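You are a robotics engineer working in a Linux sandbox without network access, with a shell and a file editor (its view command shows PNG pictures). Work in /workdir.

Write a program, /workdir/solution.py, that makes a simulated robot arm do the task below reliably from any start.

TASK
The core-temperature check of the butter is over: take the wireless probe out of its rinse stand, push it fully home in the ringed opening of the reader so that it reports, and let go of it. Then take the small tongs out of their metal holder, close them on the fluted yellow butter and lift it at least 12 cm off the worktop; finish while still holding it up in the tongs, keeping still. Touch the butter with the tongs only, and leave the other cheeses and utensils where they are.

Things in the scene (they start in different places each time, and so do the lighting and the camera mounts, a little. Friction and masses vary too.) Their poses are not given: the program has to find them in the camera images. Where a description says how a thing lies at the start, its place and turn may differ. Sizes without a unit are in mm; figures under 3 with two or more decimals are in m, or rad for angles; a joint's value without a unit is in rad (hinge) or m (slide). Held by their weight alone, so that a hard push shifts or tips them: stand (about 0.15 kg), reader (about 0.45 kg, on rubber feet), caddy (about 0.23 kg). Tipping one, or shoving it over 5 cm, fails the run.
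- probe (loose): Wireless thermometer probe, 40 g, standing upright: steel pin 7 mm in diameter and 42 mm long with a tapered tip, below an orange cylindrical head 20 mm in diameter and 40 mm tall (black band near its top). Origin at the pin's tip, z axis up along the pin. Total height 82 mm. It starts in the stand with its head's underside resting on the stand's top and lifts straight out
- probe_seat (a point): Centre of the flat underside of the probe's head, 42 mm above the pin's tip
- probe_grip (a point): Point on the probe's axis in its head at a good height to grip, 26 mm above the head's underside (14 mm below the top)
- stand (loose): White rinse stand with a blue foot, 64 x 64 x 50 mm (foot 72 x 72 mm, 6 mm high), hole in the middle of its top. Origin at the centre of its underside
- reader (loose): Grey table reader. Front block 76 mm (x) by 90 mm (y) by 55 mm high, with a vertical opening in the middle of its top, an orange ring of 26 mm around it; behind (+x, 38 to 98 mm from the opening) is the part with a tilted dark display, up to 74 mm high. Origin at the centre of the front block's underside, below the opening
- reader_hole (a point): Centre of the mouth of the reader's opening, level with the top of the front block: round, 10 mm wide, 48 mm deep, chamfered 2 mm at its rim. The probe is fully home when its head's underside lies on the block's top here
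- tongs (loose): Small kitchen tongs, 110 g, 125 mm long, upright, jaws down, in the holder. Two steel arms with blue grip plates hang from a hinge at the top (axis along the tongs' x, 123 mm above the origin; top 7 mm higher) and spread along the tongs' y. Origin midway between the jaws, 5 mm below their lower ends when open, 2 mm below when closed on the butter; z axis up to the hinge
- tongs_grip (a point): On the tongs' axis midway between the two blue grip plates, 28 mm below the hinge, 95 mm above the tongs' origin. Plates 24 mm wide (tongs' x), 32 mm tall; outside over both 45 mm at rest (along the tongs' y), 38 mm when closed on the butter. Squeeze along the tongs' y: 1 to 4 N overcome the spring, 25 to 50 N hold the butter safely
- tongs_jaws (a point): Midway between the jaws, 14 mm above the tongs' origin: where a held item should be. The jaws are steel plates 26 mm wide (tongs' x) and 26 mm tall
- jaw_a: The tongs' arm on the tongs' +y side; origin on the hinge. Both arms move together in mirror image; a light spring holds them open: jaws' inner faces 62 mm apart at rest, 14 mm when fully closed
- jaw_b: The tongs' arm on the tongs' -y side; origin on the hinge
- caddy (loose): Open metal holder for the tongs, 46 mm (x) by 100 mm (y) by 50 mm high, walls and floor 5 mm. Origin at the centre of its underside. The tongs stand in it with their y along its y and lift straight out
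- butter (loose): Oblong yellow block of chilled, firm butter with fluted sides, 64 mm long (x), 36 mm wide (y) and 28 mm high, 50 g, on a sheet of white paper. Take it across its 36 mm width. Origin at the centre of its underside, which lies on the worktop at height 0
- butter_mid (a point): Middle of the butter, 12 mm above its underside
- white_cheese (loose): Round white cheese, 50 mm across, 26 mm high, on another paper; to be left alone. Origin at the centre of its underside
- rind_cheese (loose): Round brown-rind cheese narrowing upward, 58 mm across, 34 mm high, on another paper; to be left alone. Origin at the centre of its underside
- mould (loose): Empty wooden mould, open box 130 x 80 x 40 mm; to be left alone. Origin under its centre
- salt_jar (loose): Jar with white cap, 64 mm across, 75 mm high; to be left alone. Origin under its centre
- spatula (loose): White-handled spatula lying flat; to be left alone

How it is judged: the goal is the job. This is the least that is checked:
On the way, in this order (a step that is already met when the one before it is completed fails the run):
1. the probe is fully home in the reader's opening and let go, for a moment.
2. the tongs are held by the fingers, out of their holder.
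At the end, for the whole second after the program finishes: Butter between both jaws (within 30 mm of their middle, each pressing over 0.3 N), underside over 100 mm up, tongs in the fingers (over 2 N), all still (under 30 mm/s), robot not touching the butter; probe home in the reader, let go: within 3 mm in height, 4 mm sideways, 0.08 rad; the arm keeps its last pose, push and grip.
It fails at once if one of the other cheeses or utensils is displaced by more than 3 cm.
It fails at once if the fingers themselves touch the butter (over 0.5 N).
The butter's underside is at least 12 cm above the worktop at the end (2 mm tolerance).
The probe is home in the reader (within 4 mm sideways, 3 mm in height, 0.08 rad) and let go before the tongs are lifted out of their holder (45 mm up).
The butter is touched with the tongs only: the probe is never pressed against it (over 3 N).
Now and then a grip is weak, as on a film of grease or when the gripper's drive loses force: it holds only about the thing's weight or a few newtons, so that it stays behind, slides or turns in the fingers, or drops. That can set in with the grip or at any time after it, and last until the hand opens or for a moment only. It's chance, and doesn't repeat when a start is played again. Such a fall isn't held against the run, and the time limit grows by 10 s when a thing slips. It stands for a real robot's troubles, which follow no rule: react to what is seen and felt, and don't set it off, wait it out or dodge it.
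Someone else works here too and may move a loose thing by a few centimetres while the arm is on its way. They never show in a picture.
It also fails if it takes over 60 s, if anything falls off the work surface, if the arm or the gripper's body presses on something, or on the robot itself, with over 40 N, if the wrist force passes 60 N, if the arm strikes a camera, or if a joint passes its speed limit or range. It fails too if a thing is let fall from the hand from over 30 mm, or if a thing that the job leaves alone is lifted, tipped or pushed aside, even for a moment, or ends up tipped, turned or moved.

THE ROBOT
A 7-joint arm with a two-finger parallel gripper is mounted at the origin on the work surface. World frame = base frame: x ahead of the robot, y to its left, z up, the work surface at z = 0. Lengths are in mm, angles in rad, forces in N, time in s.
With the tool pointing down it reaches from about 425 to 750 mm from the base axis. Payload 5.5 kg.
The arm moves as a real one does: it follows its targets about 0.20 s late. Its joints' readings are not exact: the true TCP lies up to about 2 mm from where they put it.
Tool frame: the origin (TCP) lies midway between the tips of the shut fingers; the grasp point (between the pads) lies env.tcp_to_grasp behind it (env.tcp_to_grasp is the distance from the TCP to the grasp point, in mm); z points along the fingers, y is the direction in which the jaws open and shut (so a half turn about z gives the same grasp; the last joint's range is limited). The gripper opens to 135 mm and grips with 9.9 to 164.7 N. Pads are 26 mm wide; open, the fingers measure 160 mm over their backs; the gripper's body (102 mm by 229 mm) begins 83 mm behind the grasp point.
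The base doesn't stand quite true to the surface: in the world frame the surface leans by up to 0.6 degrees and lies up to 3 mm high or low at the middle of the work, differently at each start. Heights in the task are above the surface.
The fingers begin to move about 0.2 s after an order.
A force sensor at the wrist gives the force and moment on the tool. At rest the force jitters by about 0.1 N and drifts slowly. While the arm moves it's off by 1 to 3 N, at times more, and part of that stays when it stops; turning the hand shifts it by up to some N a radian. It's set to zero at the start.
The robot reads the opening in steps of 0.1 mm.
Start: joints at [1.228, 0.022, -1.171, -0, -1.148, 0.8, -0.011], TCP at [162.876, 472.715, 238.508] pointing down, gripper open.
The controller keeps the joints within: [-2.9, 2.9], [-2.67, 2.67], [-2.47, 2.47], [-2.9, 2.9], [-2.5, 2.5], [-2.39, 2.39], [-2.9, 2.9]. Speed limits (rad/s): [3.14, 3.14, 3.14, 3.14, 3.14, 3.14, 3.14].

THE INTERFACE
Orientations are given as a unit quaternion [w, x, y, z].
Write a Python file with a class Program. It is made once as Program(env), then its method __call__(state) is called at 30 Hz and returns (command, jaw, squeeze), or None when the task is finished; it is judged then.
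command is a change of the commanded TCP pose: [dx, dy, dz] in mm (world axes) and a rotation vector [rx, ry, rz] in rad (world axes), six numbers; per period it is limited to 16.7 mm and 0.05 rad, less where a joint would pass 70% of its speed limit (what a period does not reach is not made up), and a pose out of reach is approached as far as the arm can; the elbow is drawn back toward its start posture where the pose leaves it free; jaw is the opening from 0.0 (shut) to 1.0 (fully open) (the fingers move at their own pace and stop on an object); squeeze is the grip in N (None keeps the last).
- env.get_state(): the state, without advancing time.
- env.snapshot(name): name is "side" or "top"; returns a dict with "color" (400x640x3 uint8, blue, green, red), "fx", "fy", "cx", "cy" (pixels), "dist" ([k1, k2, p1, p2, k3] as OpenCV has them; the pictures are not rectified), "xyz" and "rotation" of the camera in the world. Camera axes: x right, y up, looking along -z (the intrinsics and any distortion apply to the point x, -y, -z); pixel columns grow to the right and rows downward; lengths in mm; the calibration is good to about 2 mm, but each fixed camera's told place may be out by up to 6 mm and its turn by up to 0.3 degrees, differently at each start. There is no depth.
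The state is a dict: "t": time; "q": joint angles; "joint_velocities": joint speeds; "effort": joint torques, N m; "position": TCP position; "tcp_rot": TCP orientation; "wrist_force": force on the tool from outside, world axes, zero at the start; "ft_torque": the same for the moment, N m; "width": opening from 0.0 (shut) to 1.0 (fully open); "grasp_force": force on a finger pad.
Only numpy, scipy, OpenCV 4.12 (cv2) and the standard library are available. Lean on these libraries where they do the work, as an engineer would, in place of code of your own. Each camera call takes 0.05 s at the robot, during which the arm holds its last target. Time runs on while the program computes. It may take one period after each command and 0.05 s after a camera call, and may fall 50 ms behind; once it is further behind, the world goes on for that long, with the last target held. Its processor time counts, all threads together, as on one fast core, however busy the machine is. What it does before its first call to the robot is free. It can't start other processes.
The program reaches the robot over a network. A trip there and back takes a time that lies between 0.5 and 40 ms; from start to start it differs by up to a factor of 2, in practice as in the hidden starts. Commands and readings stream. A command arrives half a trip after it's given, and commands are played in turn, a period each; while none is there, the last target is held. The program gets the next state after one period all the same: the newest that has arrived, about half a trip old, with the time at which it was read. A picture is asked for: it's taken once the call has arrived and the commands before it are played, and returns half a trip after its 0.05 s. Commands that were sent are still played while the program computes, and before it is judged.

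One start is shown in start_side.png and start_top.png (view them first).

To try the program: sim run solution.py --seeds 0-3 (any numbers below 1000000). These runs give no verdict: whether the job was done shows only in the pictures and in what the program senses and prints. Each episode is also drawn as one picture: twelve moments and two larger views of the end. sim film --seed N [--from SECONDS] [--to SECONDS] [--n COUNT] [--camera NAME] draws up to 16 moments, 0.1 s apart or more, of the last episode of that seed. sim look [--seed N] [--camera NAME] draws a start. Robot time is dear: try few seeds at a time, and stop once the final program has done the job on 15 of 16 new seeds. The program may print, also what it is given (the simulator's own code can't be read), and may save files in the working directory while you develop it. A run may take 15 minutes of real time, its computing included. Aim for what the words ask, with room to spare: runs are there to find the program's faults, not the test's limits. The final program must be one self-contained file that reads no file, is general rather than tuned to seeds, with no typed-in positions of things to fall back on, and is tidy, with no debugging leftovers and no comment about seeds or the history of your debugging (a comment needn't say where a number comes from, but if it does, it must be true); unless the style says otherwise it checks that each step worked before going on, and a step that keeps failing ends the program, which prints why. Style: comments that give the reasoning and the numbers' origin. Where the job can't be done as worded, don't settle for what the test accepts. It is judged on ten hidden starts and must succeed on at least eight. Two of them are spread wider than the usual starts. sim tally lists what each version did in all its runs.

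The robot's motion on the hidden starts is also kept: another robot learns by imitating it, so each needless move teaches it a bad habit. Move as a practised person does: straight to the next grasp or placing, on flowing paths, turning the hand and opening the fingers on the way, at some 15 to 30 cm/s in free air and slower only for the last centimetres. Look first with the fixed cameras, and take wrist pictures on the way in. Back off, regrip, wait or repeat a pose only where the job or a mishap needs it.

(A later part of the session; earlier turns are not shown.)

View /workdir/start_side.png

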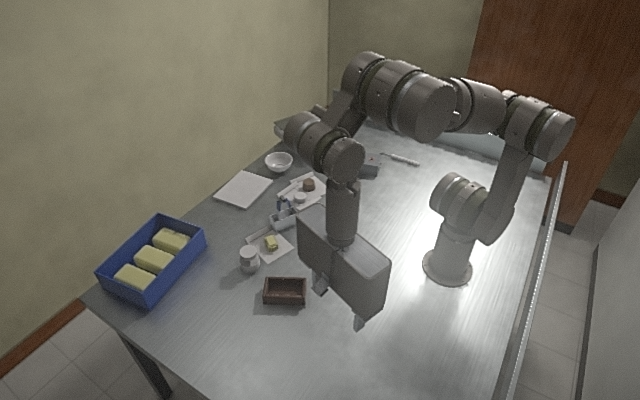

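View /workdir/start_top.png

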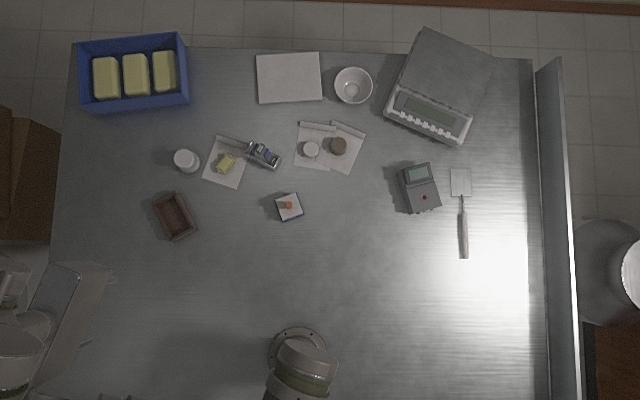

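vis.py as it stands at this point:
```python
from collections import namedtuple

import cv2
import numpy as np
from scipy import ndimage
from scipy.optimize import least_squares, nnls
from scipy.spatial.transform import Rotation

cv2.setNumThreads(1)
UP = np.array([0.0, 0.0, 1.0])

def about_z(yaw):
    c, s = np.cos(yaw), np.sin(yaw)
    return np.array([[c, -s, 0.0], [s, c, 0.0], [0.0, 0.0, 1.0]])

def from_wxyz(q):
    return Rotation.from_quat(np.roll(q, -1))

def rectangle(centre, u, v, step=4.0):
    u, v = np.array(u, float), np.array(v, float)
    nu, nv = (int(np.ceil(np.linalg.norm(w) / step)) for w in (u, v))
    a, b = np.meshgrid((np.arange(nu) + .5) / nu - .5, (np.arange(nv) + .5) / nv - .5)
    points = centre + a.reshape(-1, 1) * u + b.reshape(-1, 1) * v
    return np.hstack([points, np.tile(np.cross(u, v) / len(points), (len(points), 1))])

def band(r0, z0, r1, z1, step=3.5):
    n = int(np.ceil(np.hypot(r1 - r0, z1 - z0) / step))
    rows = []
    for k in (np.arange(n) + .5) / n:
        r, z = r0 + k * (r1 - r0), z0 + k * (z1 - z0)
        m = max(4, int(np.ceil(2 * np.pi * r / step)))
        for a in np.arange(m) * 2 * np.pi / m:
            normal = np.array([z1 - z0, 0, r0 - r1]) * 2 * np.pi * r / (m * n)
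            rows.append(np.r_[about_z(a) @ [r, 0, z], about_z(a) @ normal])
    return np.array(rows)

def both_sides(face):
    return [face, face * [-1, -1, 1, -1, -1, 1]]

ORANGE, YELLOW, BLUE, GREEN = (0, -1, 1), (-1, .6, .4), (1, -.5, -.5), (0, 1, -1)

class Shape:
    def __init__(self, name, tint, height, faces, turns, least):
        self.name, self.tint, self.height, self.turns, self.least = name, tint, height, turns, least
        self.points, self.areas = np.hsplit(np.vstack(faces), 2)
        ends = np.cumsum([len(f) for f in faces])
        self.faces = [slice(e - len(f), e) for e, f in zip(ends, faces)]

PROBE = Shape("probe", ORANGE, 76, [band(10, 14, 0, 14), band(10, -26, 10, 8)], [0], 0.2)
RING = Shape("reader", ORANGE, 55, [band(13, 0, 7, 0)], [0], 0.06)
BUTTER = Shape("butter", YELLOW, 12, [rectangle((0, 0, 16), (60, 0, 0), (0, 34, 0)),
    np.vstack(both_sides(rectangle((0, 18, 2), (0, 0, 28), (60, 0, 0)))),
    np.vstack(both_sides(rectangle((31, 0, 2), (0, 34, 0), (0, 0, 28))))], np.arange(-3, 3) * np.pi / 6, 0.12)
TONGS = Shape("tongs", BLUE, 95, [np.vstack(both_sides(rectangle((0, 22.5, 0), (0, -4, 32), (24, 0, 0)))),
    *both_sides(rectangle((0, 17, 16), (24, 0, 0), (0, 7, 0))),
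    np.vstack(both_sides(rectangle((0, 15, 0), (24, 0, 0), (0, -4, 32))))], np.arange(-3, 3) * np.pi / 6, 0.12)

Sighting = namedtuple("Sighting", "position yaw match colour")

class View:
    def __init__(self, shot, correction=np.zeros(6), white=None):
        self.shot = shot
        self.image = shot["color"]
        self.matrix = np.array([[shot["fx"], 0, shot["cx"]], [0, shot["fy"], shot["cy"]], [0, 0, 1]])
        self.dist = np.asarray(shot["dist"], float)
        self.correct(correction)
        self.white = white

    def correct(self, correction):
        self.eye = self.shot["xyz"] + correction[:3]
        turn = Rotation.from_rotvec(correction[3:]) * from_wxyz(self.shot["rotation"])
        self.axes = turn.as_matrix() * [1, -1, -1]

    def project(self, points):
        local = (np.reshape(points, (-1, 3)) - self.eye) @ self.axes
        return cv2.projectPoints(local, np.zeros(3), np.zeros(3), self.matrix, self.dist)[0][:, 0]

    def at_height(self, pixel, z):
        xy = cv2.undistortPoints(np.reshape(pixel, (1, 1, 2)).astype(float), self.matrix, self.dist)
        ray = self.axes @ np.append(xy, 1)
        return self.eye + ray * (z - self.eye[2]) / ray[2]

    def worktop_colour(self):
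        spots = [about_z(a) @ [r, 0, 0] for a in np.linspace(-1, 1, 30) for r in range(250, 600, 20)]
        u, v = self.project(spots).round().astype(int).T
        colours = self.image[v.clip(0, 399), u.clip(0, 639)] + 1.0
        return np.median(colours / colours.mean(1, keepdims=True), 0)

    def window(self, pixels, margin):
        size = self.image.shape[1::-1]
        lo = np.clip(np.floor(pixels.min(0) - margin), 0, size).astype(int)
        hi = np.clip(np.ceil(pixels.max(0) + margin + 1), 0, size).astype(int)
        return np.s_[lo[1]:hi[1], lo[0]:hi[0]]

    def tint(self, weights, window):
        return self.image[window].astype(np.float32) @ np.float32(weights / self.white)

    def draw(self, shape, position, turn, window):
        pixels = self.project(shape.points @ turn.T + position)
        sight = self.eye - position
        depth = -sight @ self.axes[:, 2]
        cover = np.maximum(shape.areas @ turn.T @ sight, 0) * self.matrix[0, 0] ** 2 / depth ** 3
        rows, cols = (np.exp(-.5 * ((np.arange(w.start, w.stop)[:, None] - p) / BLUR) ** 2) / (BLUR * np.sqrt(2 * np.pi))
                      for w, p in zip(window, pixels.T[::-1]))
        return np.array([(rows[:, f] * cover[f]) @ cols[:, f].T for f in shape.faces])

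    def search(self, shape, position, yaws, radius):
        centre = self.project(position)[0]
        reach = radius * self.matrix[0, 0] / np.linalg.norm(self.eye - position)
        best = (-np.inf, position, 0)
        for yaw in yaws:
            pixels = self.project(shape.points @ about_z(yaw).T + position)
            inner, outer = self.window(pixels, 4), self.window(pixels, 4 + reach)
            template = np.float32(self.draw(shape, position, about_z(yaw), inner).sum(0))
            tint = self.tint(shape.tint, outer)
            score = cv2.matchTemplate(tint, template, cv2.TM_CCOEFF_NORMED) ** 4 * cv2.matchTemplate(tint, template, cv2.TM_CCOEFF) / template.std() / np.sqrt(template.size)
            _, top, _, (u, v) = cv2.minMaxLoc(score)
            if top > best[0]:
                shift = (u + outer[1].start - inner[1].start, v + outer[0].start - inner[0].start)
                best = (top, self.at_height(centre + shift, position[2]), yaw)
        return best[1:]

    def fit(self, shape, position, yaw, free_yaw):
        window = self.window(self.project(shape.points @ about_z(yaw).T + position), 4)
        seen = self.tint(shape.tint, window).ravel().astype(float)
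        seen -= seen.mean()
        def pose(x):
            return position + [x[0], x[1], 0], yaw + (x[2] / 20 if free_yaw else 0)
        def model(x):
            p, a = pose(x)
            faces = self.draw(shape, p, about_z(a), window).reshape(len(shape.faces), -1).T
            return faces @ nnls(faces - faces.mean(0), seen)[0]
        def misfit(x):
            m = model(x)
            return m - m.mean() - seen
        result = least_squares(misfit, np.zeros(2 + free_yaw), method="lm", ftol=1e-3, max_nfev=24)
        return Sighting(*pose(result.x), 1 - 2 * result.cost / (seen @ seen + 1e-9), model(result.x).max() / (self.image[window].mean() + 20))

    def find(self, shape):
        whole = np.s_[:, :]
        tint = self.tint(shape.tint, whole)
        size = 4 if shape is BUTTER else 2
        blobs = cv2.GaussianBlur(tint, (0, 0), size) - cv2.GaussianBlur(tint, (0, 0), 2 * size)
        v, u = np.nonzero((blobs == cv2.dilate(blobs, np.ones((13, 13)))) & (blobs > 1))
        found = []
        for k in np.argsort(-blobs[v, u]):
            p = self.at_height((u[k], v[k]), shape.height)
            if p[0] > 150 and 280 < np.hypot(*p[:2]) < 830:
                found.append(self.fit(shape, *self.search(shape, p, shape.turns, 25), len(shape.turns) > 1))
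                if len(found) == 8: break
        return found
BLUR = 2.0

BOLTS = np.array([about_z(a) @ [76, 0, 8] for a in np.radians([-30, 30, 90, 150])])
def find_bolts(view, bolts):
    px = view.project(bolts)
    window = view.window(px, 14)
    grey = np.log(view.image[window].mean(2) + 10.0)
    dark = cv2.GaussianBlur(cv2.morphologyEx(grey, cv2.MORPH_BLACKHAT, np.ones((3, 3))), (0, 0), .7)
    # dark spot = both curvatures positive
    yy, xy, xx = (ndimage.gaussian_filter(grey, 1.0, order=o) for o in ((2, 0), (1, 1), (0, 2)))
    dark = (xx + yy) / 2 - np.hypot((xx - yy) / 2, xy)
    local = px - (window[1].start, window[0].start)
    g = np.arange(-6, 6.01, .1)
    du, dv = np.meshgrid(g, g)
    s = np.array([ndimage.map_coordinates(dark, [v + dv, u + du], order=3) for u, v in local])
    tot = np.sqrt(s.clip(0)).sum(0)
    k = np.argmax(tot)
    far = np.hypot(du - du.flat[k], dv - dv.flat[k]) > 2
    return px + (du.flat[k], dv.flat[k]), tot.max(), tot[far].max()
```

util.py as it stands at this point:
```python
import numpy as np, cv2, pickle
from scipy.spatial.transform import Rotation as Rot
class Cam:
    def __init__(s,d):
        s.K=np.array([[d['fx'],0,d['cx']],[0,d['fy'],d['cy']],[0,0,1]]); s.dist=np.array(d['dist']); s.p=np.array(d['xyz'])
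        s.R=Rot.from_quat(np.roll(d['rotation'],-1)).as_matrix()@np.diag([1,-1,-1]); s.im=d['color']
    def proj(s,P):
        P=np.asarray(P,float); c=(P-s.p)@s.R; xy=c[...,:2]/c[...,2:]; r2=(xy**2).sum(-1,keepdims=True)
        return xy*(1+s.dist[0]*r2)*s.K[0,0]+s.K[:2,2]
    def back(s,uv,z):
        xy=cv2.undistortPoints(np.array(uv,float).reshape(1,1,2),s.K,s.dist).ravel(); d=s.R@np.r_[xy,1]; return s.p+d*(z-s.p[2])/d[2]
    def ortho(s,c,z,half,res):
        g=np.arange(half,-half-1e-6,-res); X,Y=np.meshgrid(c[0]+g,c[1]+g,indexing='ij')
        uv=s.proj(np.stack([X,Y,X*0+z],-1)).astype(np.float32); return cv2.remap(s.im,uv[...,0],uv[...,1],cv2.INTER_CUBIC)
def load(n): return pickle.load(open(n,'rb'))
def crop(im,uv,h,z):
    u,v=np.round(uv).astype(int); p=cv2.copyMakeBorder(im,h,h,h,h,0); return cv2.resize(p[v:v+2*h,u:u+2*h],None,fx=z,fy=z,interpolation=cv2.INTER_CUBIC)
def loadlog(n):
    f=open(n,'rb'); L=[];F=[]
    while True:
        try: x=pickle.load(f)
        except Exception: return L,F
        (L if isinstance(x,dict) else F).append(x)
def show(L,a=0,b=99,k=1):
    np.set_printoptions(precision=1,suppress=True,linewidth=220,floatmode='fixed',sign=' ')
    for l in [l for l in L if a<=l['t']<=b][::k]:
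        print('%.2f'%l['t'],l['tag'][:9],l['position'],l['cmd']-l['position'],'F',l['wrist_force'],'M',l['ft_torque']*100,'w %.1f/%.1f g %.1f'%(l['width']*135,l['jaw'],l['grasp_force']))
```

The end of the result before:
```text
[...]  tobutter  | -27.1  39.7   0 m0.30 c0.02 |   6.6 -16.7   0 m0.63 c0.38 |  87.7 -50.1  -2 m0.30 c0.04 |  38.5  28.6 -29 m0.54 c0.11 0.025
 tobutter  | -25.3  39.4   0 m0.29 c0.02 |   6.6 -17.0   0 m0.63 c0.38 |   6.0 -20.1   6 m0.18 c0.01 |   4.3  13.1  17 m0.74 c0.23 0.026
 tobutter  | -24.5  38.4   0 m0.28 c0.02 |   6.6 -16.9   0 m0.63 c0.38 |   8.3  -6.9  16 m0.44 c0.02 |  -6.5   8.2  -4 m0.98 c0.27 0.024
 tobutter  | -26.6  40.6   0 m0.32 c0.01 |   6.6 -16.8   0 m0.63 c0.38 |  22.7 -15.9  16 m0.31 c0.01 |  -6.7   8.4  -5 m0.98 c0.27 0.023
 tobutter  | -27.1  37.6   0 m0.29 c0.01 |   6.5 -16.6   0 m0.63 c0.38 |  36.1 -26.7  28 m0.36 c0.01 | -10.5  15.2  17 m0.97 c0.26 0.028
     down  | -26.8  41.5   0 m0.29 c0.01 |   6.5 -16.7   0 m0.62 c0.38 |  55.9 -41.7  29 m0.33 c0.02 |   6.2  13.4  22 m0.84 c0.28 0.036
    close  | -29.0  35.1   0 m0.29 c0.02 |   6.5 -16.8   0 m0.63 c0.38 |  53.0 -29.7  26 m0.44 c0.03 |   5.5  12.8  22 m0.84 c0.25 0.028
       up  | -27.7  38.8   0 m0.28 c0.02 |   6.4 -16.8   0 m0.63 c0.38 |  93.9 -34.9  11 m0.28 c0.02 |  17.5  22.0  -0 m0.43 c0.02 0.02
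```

```bash
cd /workdir; cat > solution.py <<'E'
"""Put the probe home in its reader, then lift the butter with the tongs.

Seeing: the things are only 7 to 20 pixels across, but each has its own colour,
so a small surface model is fitted to a colour-difference picture. The bolt holes
in the robot's own foot correct the cameras' told poses. The top camera finds
everything at the start. The arm hides that view from about 25 cm away, so the side
camera, which sees under the hand, checks each target again on the way in.

Moving: one velocity law (Program.move) gives lift, travel and descent as a single
rounded path, and its goal may change under way.

Lengths are in mm, angles in rad, forces in N and times in s.
"""
from collections import namedtuple

import cv2
import numpy as np
from scipy import ndimage
from scipy.optimize import least_squares, nnls
from scipy.spatial.transform import Rotation

cv2.setNumThreads(1)  # the time of all threads is counted, and the patches are small

UP = np.array([0.0, 0.0, 1.0])
PERIOD = 1 / 30
FULL_OPENING = 135.0

SPEED = 270.0         # in free air
RISE_SPEED = 220.0
ACCELERATION = 800.0  # under a tenth of g: little load on the lightly held tongs
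TURN_SPEED = 1.1
CRUISE = 162.0        # over the tallest thing, the 130 mm tongs, with 3 cm to spare
ATTEMPTS = 4

PROBE_SEAT = 26.0     # from the grip point down to the head's underside
PIN = 42.0
# 12 N holds the 40 g probe many times over, yet lets it slide in the pads well before
# the wrist's 60 N limit if the pin misses the opening.
PROBE_SQUEEZE = 12.0
# The weakest squeeze (9.9 N) would shut the tongs, so they are carried by opening:
# the pads meet the plates at 48 mm and the jaws meet the butter at 37.6 mm (both
# measured). In between, the spring's 1.5 N holds them by friction. At 44 mm the jaws
# are about 52 mm apart, 8 mm clear of the butter on each side.
TONGS_CARRY = 44.0
TONGS_SQUEEZE = 40.0  # inside the 25 to 50 N that hold the butter safely
TONGS_LENGTH = 95.0   # from the grip point down to the tongs' origin
BUTTER_LIFT = 155.0   # 120 mm are asked


class Mishap(Exception):
    """A step did not work and may be tried again."""


class Failure(Exception):
    """The job cannot go on."""


# ---------------------------------------------------------------- geometry

def about_z(yaw):
    c, s = np.cos(yaw), np.sin(yaw)
    return np.array([[c, -s, 0.0], [s, c, 0.0], [0.0, 0.0, 1.0]])


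def from_wxyz(quaternion):
    return Rotation.from_quat(np.roll(quaternion, -1))


def pointing_down(yaw):
    """The tool pointing down, its jaws along the y axis of a thing turned by yaw."""
    return Rotation.from_matrix(about_z(yaw) * [-1, 1, -1])


def bearing(vector):
    return np.arctan2(vector[1], vector[0])


def across(vector):
    """Horizontal length."""
    return np.hypot(vector[0], vector[1])


def nearest_half_turn(yaw, reference):
    return reference + (yaw - reference + np.pi / 2) % np.pi - np.pi / 2


def at_most(vector, length):
    return vector * min(1.0, length / (np.linalg.norm(vector) + 1e-9))


# ---------------------------------------------------------------- models of the things
# A face is an array of surface samples: position, then outward normal times area.

def rectangle(centre, u, v, step=4.0):
    u, v = np.array(u, float), np.array(v, float)
    counts = (int(np.ceil(np.linalg.norm(side) / step)) for side in (u, v))
    a, b = np.meshgrid(*((np.arange(n) + 0.5) / n - 0.5 for n in counts))
    points = centre + a.reshape(-1, 1) * u + b.reshape(-1, 1) * v
    return np.hstack([points, np.tile(np.cross(u, v) / len(points), (len(points), 1))])


def band(r0, z0, r1, z1, step=3.5):
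    """The surface swept about z by the line from (r0, z0) to (r1, z1)."""
    rings = int(np.ceil(np.hypot(r1 - r0, z1 - z0) / step))
    samples = []
    for share in (np.arange(rings) + 0.5) / rings:
        r, z = r0 + share * (r1 - r0), z0 + share * (z1 - z0)
        count = max(4, int(np.ceil(2 * np.pi * r / step)))
        normal = np.array([z1 - z0, 0, r0 - r1]) * 2 * np.pi * r / (count * rings)
        for angle in np.arange(count) * 2 * np.pi / count:
            samples.append(np.r_[about_z(angle) @ [r, 0, z], about_z(angle) @ normal])
    return np.array(samples)


def both_sides(face):
    return [face, face * [-1, -1, 1, -1, -1, 1]]


class Shape:
    """The coloured faces of a thing, about a reference point `height` above the worktop.

    `tint` weights blue, green and red so that grey gives zero, whatever the glare.
    `least` is the weakest colour that counts as the thing: about half of what it shows.
    """

    def __init__(self, name, tint, least, height, faces, oblong=False):
        self.name, self.tint, self.least = name, np.array(tint), least
        self.height, self.oblong = height, oblong
        self.points, self.areas = np.hsplit(np.vstack(faces), 2)
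        ends = np.cumsum([len(face) for face in faces])
        self.faces = [slice(end - len(face), end) for end, face in zip(ends, faces)]


# The probe's head about its grip point; the stand is 50 mm high.
PROBE = Shape("probe", (0, -1, 1), 0.15, 50 + PROBE_SEAT,
              [band(10, 14, 0, 14), band(10, -26, 10, 8)])
# The ring about the mouth of the reader's opening.
READER = Shape("reader", (0, -1, 1), 0.045, 55, [band(15, 0, 11, 0)])
# The blue plates about the tongs' grip point: outer, top and inner faces.
TONGS = Shape("tongs", (1, -0.5, -0.5), 0.08, TONGS_LENGTH, [
    np.vstack(both_sides(rectangle((0, 22.5, 0), (0, -4, 32), (24, 0, 0)))),
    *both_sides(rectangle((0, 17, 16), (24, 0, 0), (0, 7, 0))),
    np.vstack(both_sides(rectangle((0, 15, 0), (24, 0, 0), (0, -4, 32))))], oblong=True)
# The butter about its middle: top, long sides and ends.
BUTTER = Shape("butter", (-1, 0.6, 0.4), 0.11, 12, [
    rectangle((0, 0, 16), (60, 0, 0), (0, 34, 0)),
    np.vstack(both_sides(rectangle((0, 18, 2), (0, 0, 28), (60, 0, 0)))),
    np.vstack(both_sides(rectangle((31, 0, 2), (0, 34, 0), (0, 0, 28))))], oblong=True)

# The robot's foot has six bolt holes, 76 mm from its axis and about 8 mm up (measured
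# in the pictures). At the start each camera sees three of them clearly.
BOLTS = {camera: np.array([about_z(a) @ [76, 0, 8] for a in np.radians(angles)])
         for camera, angles in (("top", (-30, 30, 90)), ("side", (30, 90, 150)))}

# match: the share of the patch's tint that the model explains; colour: how strong it is.
Sighting = namedtuple("Sighting", "position yaw match colour")
CLEAR = 0.9  # things in full view match by 0.93 to 0.99, half-hidden ones by less


# ---------------------------------------------------------------- seeing

class View:
    """One picture, with its camera's corrected pose and white balance."""

    BLUR = 2.0  # pixels: the width by which the pictures smear colour, found by fitting

    def __init__(self, shot, like=None):
        self.shot, self.image = shot, shot["color"]
        self.matrix = np.array([[shot["fx"], 0, shot["cx"]], [0, shot["fy"], shot["cy"]], [0, 0, 1]])
        self.distortion = np.asarray(shot["dist"], float)
        self.correct(like.correction if like else np.zeros(6))
        self.white = like.white if like else self.worktop_colour()

    def correct(self, correction):
        self.correction = correction
        self.eye = self.shot["xyz"] + correction[:3]
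        turn = Rotation.from_rotvec(correction[3:]) * from_wxyz(self.shot["rotation"])
        self.axes = turn.as_matrix() * [1, -1, -1]  # OpenCV's: y down, z ahead

    def project(self, points):
        local = (np.reshape(points, (-1, 3)) - self.eye) @ self.axes
        return cv2.projectPoints(local, np.zeros(3), np.zeros(3), self.matrix, self.distortion)[0][:, 0]

    def at_height(self, pixel, z):
        xy = cv2.undistortPoints(np.reshape(pixel, (1, 1, 2)).astype(float), self.matrix, self.distortion)
        ray = self.axes @ np.append(xy, 1)
        return self.eye + ray * (z - self.eye[2]) / ray[2]

    def window(self, pixels, margin):
        size = np.array(self.image.shape[1::-1])
        low = np.clip(np.floor(pixels.min(0) - margin), 0, size - 2).astype(int)
        high = np.clip(np.ceil(pixels.max(0) + margin + 1), low + 2, size).astype(int)
        return np.s_[low[1]:high[1], low[0]:high[0]]

    def worktop_colour(self):
        """The light's colour: most of what lies before the robot is bare grey steel."""
        spots = [about_z(a) @ [r, 0, 0] for a in np.linspace(-1, 1, 30) for r in range(250, 600, 20)]
        pixels = np.float32(self.project(spots))[None]
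        colours = cv2.remap(self.image, pixels, None, cv2.INTER_NEAREST)[0] + 1.0
        return np.median(colours / colours.mean(1, keepdims=True), 0)

    def register(self, bolts):
        """Correct the camera's pose, by as little as will do, to fit the bolt holes."""
        told = self.project(bolts)
        rows, cols = self.window(told, 14)
        grey = np.log(self.image[rows, cols].mean(2) + 10.0)
        # The smaller curvature of the brightness is large at a dark spot but not at an edge.
        yy, xy, xx = (ndimage.gaussian_filter(grey, 1.0, order) for order in ((2, 0), (1, 1), (0, 2)))
        spots = (xx + yy) / 2 - np.hypot((xx - yy) / 2, xy)
        # 6 mm and 0.3 degrees come to less than 6 pixels.
        du, dv = (d.ravel() for d in np.meshgrid(*[np.linspace(-6, 6, 101)] * 2))
        score = sum(np.sqrt(ndimage.map_coordinates(spots, [v + dv, u + du]).clip(0))
                    for u, v in told - (cols.start, rows.start))
        seen = told + (du[score.argmax()], dv[score.argmax()])
        spread = np.repeat([3.0, np.radians(0.15)], 3)  # half the stated bounds

        def misfit(x):
            self.correct(x * spread)
            return np.r_[(self.project(bolts) - seen).mean(0) / 0.15, x]

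        self.correct(least_squares(misfit, np.zeros(6), method="lm").x * spread)

    def tint(self, shape, window):
        return self.image[window].astype(np.float32) @ np.float32(shape.tint / self.white)

    def outline(self, shape, position, yaw):
        return self.project(shape.points @ about_z(yaw).T + position)

    def draw(self, shape, position, yaw, window):
        """How much of each pixel each face covers, blurred as the pictures are."""
        sight = self.eye - position
        depth = -sight @ self.axes[:, 2]
        cover = (shape.areas @ about_z(yaw).T @ sight).clip(0) * self.matrix[0, 0] ** 2 / depth ** 3
        cover /= 2 * np.pi * self.BLUR ** 2
        rows, cols = (np.exp(-0.5 * ((np.arange(span.start, span.stop)[:, None] - at) / self.BLUR) ** 2)
                      for span, at in zip(window, self.outline(shape, position, yaw).T[::-1]))
        return np.array([(rows[:, face] * cover[face]) @ cols[:, face].T for face in shape.faces])

    def fit(self, shape, position, yaw):
        """Refine a pose at its known height. Each face's shade is free, as the light varies."""
        window = self.window(self.outline(shape, position, yaw), 4)
        seen = self.tint(shape, window).ravel().astype(float)
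        seen -= seen.mean()

        def pose(x):
            return position + [x[0], x[1], 0], yaw + (x[2] / 20 if shape.oblong else 0)

        def model(x):
            faces = self.draw(shape, *pose(x), window).reshape(len(shape.faces), -1).T
            faces -= faces.mean(0)
            return faces @ nnls(faces, seen)[0]

        best = least_squares(lambda x: model(x) - seen, np.zeros(2 + shape.oblong),
                             method="lm", ftol=1e-3, max_nfev=24)
        return Sighting(*pose(best.x), 1 - 2 * best.cost / (seen @ seen + 1e-9),
                        np.ptp(model(best.x)) / (self.image[window].mean() + 20))

    def near(self, shape, position, yaws, radius):
        """The best sighting within about `radius` of a place."""
        centre = self.project(position)[0]
        reach = radius * self.matrix[0, 0] / np.linalg.norm(self.eye - position)
        guesses = []
        for yaw in yaws:
            pixels = self.outline(shape, position, yaw)
            inner, outer = self.window(pixels, 4), self.window(pixels, 4 + reach)
            template = np.float32(self.draw(shape, position, yaw, inner).sum(0))
            template /= np.linalg.norm(template - template.mean()) + 1e-9
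            tint = self.tint(shape, outer)
            # Both the likeness and the strength of the colour count.
            score = (cv2.matchTemplate(tint, template, cv2.TM_CCOEFF_NORMED) ** 4
                     * cv2.matchTemplate(tint, template, cv2.TM_CCOEFF))
            _, top, _, (u, v) = cv2.minMaxLoc(score)
            shift = (u + outer[1].start - inner[1].start, v + outer[0].start - inner[0].start)
            guesses.append((top, yaw, shift))
        _, yaw, shift = max(guesses)
        return self.fit(shape, self.at_height(centre + shift, position[2]), yaw)

    def find(self, shape):
        """The best sighting anywhere in or near the arm's reach, or None."""
        tint = self.tint(shape, np.s_[:, :])
        size = 3 if shape.oblong else 2
        blobs = cv2.GaussianBlur(tint, (0, 0), size) - cv2.GaussianBlur(tint, (0, 0), 2 * size)
        v, u = np.nonzero((blobs == cv2.dilate(blobs, np.ones((13, 13)))) & (blobs > 0.7))
        places = (self.at_height((u[k], v[k]), shape.height) for k in np.argsort(-blobs[v, u]))
        places = [p for p in places if p[0] > 100 and 280 < across(p) < 830][:8]
        yaws = np.arange(6) * np.pi / 6 if shape.oblong else [0.0]
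        sightings = [self.near(shape, place, yaws, 25) for place in places]
        sightings = [s for s in sightings if s.colour > shape.least and s.match > 0.75]
        return max(sightings, key=lambda s: s.match, default=None)


class Scene:
    """Where the things are, kept up to date from both cameras."""

    def __init__(self, env):
        self.env = env
        self.first = {}
        for camera, bolts in BOLTS.items():
            self.first[camera] = View(env.snapshot(camera))
            self.first[camera].register(bolts)
        self.known = {}
        for shape in (PROBE, READER, TONGS, BUTTER):
            self.known[shape] = self.first["top"].find(shape)
            if self.known[shape] is None:
                raise Failure(f"the {shape.name} is not to be seen")
        # For things both cameras saw: their place, and how far off the side camera had it.
        self.ties = {}

    def look(self, camera):
        return View(self.env.snapshot(camera), self.first[camera])

    def side_error(self, position):
        """What the side camera adds to a position, going by the nearest tied things."""
        if not self.ties:
            return np.zeros(3)
        places, errors = zip(*self.ties.values())
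        return np.average(errors, 0, [1 / (across(p - position) + 40) ** 2 for p in places])

    def from_side(self, view, shape, position, yaw, radius):
        error = self.side_error(position)
        seen = view.near(shape, position + error, [yaw], radius)
        return seen._replace(position=seen.position - error)

    def tie(self, view, shapes):
        """Note the side camera's error at those of the things that are still in place."""
        for shape in shapes:
            known = self.known[shape]
            seen = view.near(shape, known.position, [known.yaw], 10)
            error = seen.position - known.position
            if seen.match > 0.93 and seen.colour > shape.least and across(error) < 13:
                self.ties[shape] = (known.position, error)

    def check(self, shape, camera):
        """Look whether a thing has been moved, and follow it. False if it is hidden."""
        view, known = self.look(camera), self.known[shape]
        if camera == "top":
            seen, scatter = view.near(shape, known.position, [known.yaw], 70), 2.5
        else:
            if not self.ties:
                self.tie(view, [s for s in self.known if s is not shape])
            seen = self.from_side(view, shape, known.position, known.yaw, 70)
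            scatter = 3.0 if shape in self.ties else 10.0
        if seen.match < CLEAR or seen.colour < shape.least:
            return False
        if across(seen.position - known.position) > scatter:
            print(f"The {shape.name} has moved by {across(seen.position - known.position):.0f} mm.")
            self.known[shape] = seen
        return True


# ---------------------------------------------------------------- the job

class Program:
    """The job is written as generators, each of which yields one command a period."""

    def __init__(self, env):
        self.env = env
        self.pad = env.tcp_to_grasp
        self.opening, self.squeeze = FULL_OPENING, PROBE_SQUEEZE
        self.velocity = np.zeros(3)
        self.held = None  # (name, test) while something is carried
        self.commands = self.job()

    def __call__(self, state):
        self.state = state
        try:
            return next(self.commands), self.opening / FULL_OPENING, self.squeeze
        except StopIteration:
            print("Done: the probe is home and the butter is held up in the tongs.")
        except Failure as failure:
            print(f"Giving up: {failure}.")
        return None

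    def job(self):
        # The commanded pose, which the arm follows about 0.2 s later.
        self.position = np.array(self.state["position"])
        self.turn = from_wxyz(self.state["tcp_rot"])
        self.scene = Scene(self.env)
        yield from self.persist(self.dock_probe)
        yield from self.persist(self.serve_butter)

    def persist(self, step):
        for attempt in range(ATTEMPTS):
            try:
                return (yield from step(again=attempt > 0))
            except Mishap as mishap:
                print(f"At {self.state['t']:.1f} s: {mishap}.")
                self.held, reason = None, str(mishap)
        raise Failure(f"{ATTEMPTS} attempts failed, the last because {reason}")

    # ------------------------------------------------------------ moving and feeling

    @property
    def width(self):
        return self.state["width"] * FULL_OPENING

    @property
    def actual(self):
        return self.state["position"]

    def step(self, shift=np.zeros(3), spin=np.zeros(3)):
        """One period. Whatever is carried is felt for after each."""
        self.position = self.position + shift
        self.turn = Rotation.from_rotvec(spin) * self.turn
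        yield np.r_[shift, spin]
        if self.held and not self.held[1]():
            raise Mishap(f"the {self.held[0]} slipped from the fingers")

    def wait(self, limit, until=lambda: False):
        self.velocity = np.zeros(3)
        for _ in range(round(limit / PERIOD)):
            if until():
                break
            yield from self.step()

    def halt(self):
        """Stop at once: draw the target back to where the lagging arm is."""
        self.velocity, here = np.zeros(3), np.array(self.actual)
        while np.linalg.norm(here - self.position) > 0.01:
            yield from self.step(at_most(here - self.position, 16.0))

    def move(self, goal, leave=-np.inf, cruise=-np.inf, enter=-np.inf,
             sink=lambda height: 45 + 4 * height, watch=lambda: False):
        """Go to goal() = (position, turn), which may change on the way, on a rounded path.

        The TCP rises straight to the height `leave`, crosses at `cruise` or above, and
        is over the goal and fully turned by the time it is down at `enter`. `sink` gives
        the speed at a height above the goal. Returns False if watch() broke it off.
        """
        spin, lined_up = np.zeros(3), False
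        while not watch():
            position, turn = goal()
            offset, z = position - self.position, self.position[2]
            twist = (turn * self.turn.inv()).as_rotvec()
            distance, angle = across(offset), np.linalg.norm(twist)
            if np.linalg.norm(offset) < 0.2 and angle < 0.002:
                return True
            if z > leave:
                leave = -np.inf
            if lined_up and distance > 5:  # the goal has moved: get clear before following it
                leave = enter
            lined_up = distance < 1 and angle < 0.02

            # Sideways: full speed, then even braking. `left` is the time that will take.
            speed = min(SPEED, np.sqrt(1.5 * ACCELERATION * distance), distance / PERIOD)
            left = max(distance / (speed + 1e-9) + speed / (1.5 * ACCELERATION), angle / TURN_SPEED, PERIOD)
            free = z >= leave
            wanted = free * speed * offset[:2] / (distance + 1e-9)
            self.velocity[:2] += at_most(wanted - self.velocity[:2], 1.3 * ACCELERATION * PERIOD)
            wanted = free * at_most(twist / max(left - 0.1, 2 * PERIOD), TURN_SPEED)
            spin = at_most(wanted, np.linalg.norm(spin) + 5 * PERIOD)

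            # Up or down: the descent begins 4 cm before the goal, timed to round the corner.
            floor = position[2] if lined_up else max(position[2], enter, leave + 5)
            if distance > 40:
                floor = max(floor, cruise)
            climb = floor - z
            pace = min(RISE_SPEED, np.sqrt(2 * ACCELERATION * abs(climb)), abs(climb) / PERIOD)
            if climb < 0:
                pace = min(pace, sink(-offset[2])) if lined_up else min(RISE_SPEED, -climb / left)
            self.velocity[2] += np.clip(np.sign(climb) * pace - self.velocity[2],
                                        -2 * ACCELERATION * PERIOD, 2 * ACCELERATION * PERIOD)
            yield from self.step(self.velocity * PERIOD, spin * PERIOD)
        return False

    def rise_to(self, height):
        goal = np.r_[self.position[:2], height], self.turn
        yield from self.move(lambda: goal)

    def lookout(self, shape, last_height):
        """A watch for move() that checks the target twice on the way in.

        Once from above while the arm is still 30 cm off and hides nothing, and once from
        the side when the TCP is over it at `last_height`, in time to stop.
        """
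        due = {"top": across(self.scene.known[shape].position - self.actual) > 300, "side": True}

        def watch():
            distance = across(self.scene.known[shape].position - self.actual)
            if due["top"] and distance < 300:
                due["top"] = False
                self.scene.check(shape, "top")
            elif due["side"] and distance < 20 and self.actual[2] < last_height:
                due["side"] = False
                self.scene.check(shape, "side")
            return False

        return watch

    def touch(self, limit):
        """A watch for move(): true once something pushes the tool up by `limit`."""
        rest = self.state["wrist_force"][2]
        return lambda: self.state["wrist_force"][2] - rest > limit

    def reach(self, shape, goal, last_height, **path):
        """Move to a thing, following it if it is moved and stopping at a knock."""
        look, knock = self.lookout(shape, last_height), self.touch(8.0)
        if not (yield from self.move(goal, watch=lambda: look() or knock(), **path)):
            yield from self.halt()
            raise Mishap(f"the way to the {shape.name} is blocked")

    def close(self, squeeze):
        self.opening, self.squeeze = 0.0, squeeze
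        widths = []

        def stopped():  # the fingers only start after 0.2 s
            widths.append(self.width)
            return len(widths) > 9 and widths[-3] - widths[-1] < 0.3 and widths[0] - widths[-1] > 1

        yield from self.wait(1.2, stopped)

    # ------------------------------------------------------------ the probe

    def dock_probe(self, again):
        known = self.scene.known
        if again:
            self.opening = 60.0
            yield from self.halt()
            yield from self.rise_to(max(CRUISE, self.position[2]))
            yield from self.wait(0.6)
            self.scene.look("top")
            if not self.scene.check(PROBE, "side"):
                raise Failure("the probe is lost")
        # With the jaws 50 degrees off the side camera's line of sight, it sees between them.
        turn = pointing_down(bearing(self.scene.first["side"].eye - known[PROBE].position) - np.radians(140))
        self.opening = 56.0
        yield from self.reach(PROBE, lambda: (known[PROBE].position - self.pad * UP, turn), 150,
                              cruise=CRUISE, enter=120)
        self.opening = 0.0
        yield from self.step()
        self.scene.tie(self.scene.look("side"), (READER, TONGS, BUTTER))
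        yield from self.close(PROBE_SQUEEZE)
        if not 17 < self.width < 23:
            raise Mishap("the fingers missed the probe")
        self.held = ("probe", lambda: self.width > 16)

        home = PROBE_SEAT - self.pad
        mouth = READER.height + home + PIN
        look, knock = self.lookout(READER, CRUISE + 10), self.touch(5.0)
        yield from self.move(lambda: (known[READER].position + (home - 8) * UP, turn),
                             leave=self.position[2] + PIN + 28, cruise=CRUISE, enter=mouth + 22,
                             sink=lambda h: np.interp(h - 8, [4, 12, 30, 36, 46, 62], [16, 70, 70, 45, 45, 110]),
                             watch=lambda: look() or (knock() and self.velocity[2] < 0))
        yield from self.halt()
        short = self.actual[2] - READER.height - home
        if short > 25:
            raise Failure("missed the hole")
        self.held, self.opening = None, 72.0
        yield from self.wait(0.6, lambda: self.width > 23)

    # ------------------------------------------------------------ the tongs and the butter

    def over(self, shape, height):
        """The tool pointing down at a height over an oblong thing, its jaws across it."""
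        seen = self.scene.known[shape]
        yaw = nearest_half_turn(seen.yaw, bearing(seen.position))
        return np.r_[seen.position[:2], height], pointing_down(yaw)

    def serve_butter(self, again):
        if again:
            self.opening = 72.0
            yield from self.halt()
            yield from self.rise_to(max(CRUISE + 10, self.position[2]))
            yield from self.wait(0.6)
            self.scene.look("top")
            if not self.scene.check(TONGS, "side"):
                raise Failure("the tongs are lost")
        grip = TONGS_LENGTH - self.pad
        yield from self.reach(TONGS, lambda: self.over(TONGS, grip), 180,
                              leave=120, cruise=CRUISE + 20, enter=150)
        self.opening = TONGS_CARRY
        yield from self.wait(1.0, lambda: self.width < TONGS_CARRY + 0.6)
        if self.state["grasp_force"] < 0.4:
            raise Mishap("the fingers missed the tongs")
        self.held = ("tongs", lambda: self.state["grasp_force"] > 0.2)
        yield from self.reach(BUTTER, lambda: self.over(BUTTER, grip + 4), grip + 85,
                              leave=grip + 70, cruise=grip + 115, enter=grip + 60)
        yield from self.wait(0.1)
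        yield from self.close(TONGS_SQUEEZE)
        if not 36 < self.width < 40:
            raise Failure("the tongs missed the butter")
        yield from self.rise_to(self.position[2] + BUTTER_LIFT)
        yield from self.wait(0.6)
        self.scene.look("side")
E
cat > mkdbg.py <<'E'
import sys
src=open('/workdir/solution.py').read()
src+='''
import pickle as _pk
_P=Program
class _Env:
    def __init__(s,env,prog): s.e=env; s.prog=prog; s.tcp_to_grasp=env.tcp_to_grasp; s.f=None
    def get_state(s): return s.e.get_state()
    def snapshot(s,n):
        d=s.e.snapshot(n)
        if s.f is None:
            tag='%.3f'%d['xyz'][0]; print('TAG',tag); s.f=open('/workdir/data/run_%s.pkl'%tag,'wb')
        _pk.dump((n,s.prog.state,d,s.prog._tag),s.f); return d
class Program(_P):
    def __init__(s,env): s._tag=''; super().__init__(_Env(env,s)); s._n=0
    def __call__(s,st):
        r=super().__call__(st)
        if s._n==0 and hasattr(s,'scene'): print(' '.join('%s %.0f %.0f %.0f m%.2f;'%(k.name,*v.position[:2],np.degrees(v.yaw),v.match) for k,v in s.scene.known.items()))
        s._n+=1
        g=s.commands; names=[]
        while g is not None and hasattr(g,'gi_code'): names.append(g.gi_code.co_name); g=g.gi_yieldfrom
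        s._tag='/'.join(n for n in names[2:] if n!='step')
        _pk.dump(dict(st,cmd=s.position.copy(),jaw=s.opening,tag=s._tag),s.env.f); s.env.f.flush()
        return r
'''
if len(sys.argv)>1: src+=open(sys.argv[1]).read()
open('/workdir/dbg.py','w').write(src)
E
cat > go.sh <<'E'
cd /workdir; python3 mkdbg.py $2; sim run dbg.py --seeds $1 > /tmp/out.txt 2>&1; grep -v -e TAG -e printed: /tmp/out.txt | cut -c1-260 | sed 's/peaks (forces.*limit)/peaks/'
awk '/^seed [0-9]+:/{s=$2; sub(":","",s)} /TAG/{system("mv data/run_"$2".pkl data/s"s".pkl")}' /tmp/out.txt
E
sed -i "s/l\['tag'\]\[:9\]/l['tag'][-22:]/" util.py; bash go.sh 1-6
```

```text
seed 1: ran (17.35 s, 0.3 s of it while the program computed)
  peaks: {'wrist_N': 19.72, 'joint_speed': 0.21}
    probe 550 -56 0 m1.00; reader 477 -215 0 m0.96; tongs 488 351 -5 m0.98; butter 649 53 3 m0.99;
    The tongs has moved by 5 mm.
    The tongs has moved by 6 mm.
    Done: the probe is home and the butter is held up in the tongs.
seed 2: ran (7.7 s, 0.32 s of it while the program computed)
  peaks: {'wrist_N': 22.41, 'joint_speed': 0.23}; upsets: ['reader was moved 19 mm at 5.3 s']
    probe 439 -60 0 m1.00; reader 539 -318 0 m0.97; tongs 455 343 8 m0.99; butter 676 185 7 m0.99;
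    Giving up: missed the hole.
seed 3: stopped at 12.07 s: the force at the wrist passed 60 N (12.07 s, 0.28 s of it while the program computed)
  peaks: {'wrist_N': 64.49, 'joint_speed': 0.25}; upsets: ['reader was moved 25 mm at 3.7 s']
    probe 536 -132 0 m0.99; reader 354 -357 0 m0.98; tongs 503 159 25 m0.98; butter 645 -61 31 m0.99;
    The reader has moved by 23 mm.
    The tongs has moved by 36 mm.
seed 4: ran (16.78 s, 0.28 s of it while the program computed)
  peaks: {'wrist_N': 23.36, 'joint_speed': 0.28}
    probe 613 55 0 m0.99; reader 414 -186 0 m0.98; tongs 485 185 -9 m0.98; butter 594 -234 30 m0.99;
    The tongs has moved by 3 mm.
    Done: the probe is home and the butter is held up in the tongs.
seed 5: ran (15.72 s, 0.26 s of it while the program computed)
  peaks: {'wrist_N': 20.13, 'joint_speed': 0.22}
    probe 426 16 0 m0.99; reader 482 -260 0 m0.98; tongs 526 190 16 m0.98; butter 676 -108 -5 m0.99;
    The tongs has moved by 42 mm.
    The tongs has moved by 43 mm.
    Giving up: the tongs missed the butter.
seed 6: ran (18.08 s, 0.28 s of it while the program computed)
  peaks: {'wrist_N': 19.73, 'joint_speed': 0.21}
    probe 505 -15 0 m0.99; reader 542 -251 0 m0.97; tongs 517 335 20 m0.94; butter 576 -137 15 m0.98;
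    The butter has moved by 10 mm.
    Done: the probe is home and the butter is held up in the tongs.
seed 1 drawn, picture: /workdir/pics/film_12_1.png
seed 2 drawn, picture: /workdir/pics/film_12_2.png
seed 3 drawn, picture: /workdir/pics/film_12_3.png
seed 4 drawn, picture: /workdir/pics/film_12_4.png
seed 5 drawn, picture: /workdir/pics/film_12_5.png
seed 6 drawn, picture: /workdir/pics/film_12_6.png
6 run
```

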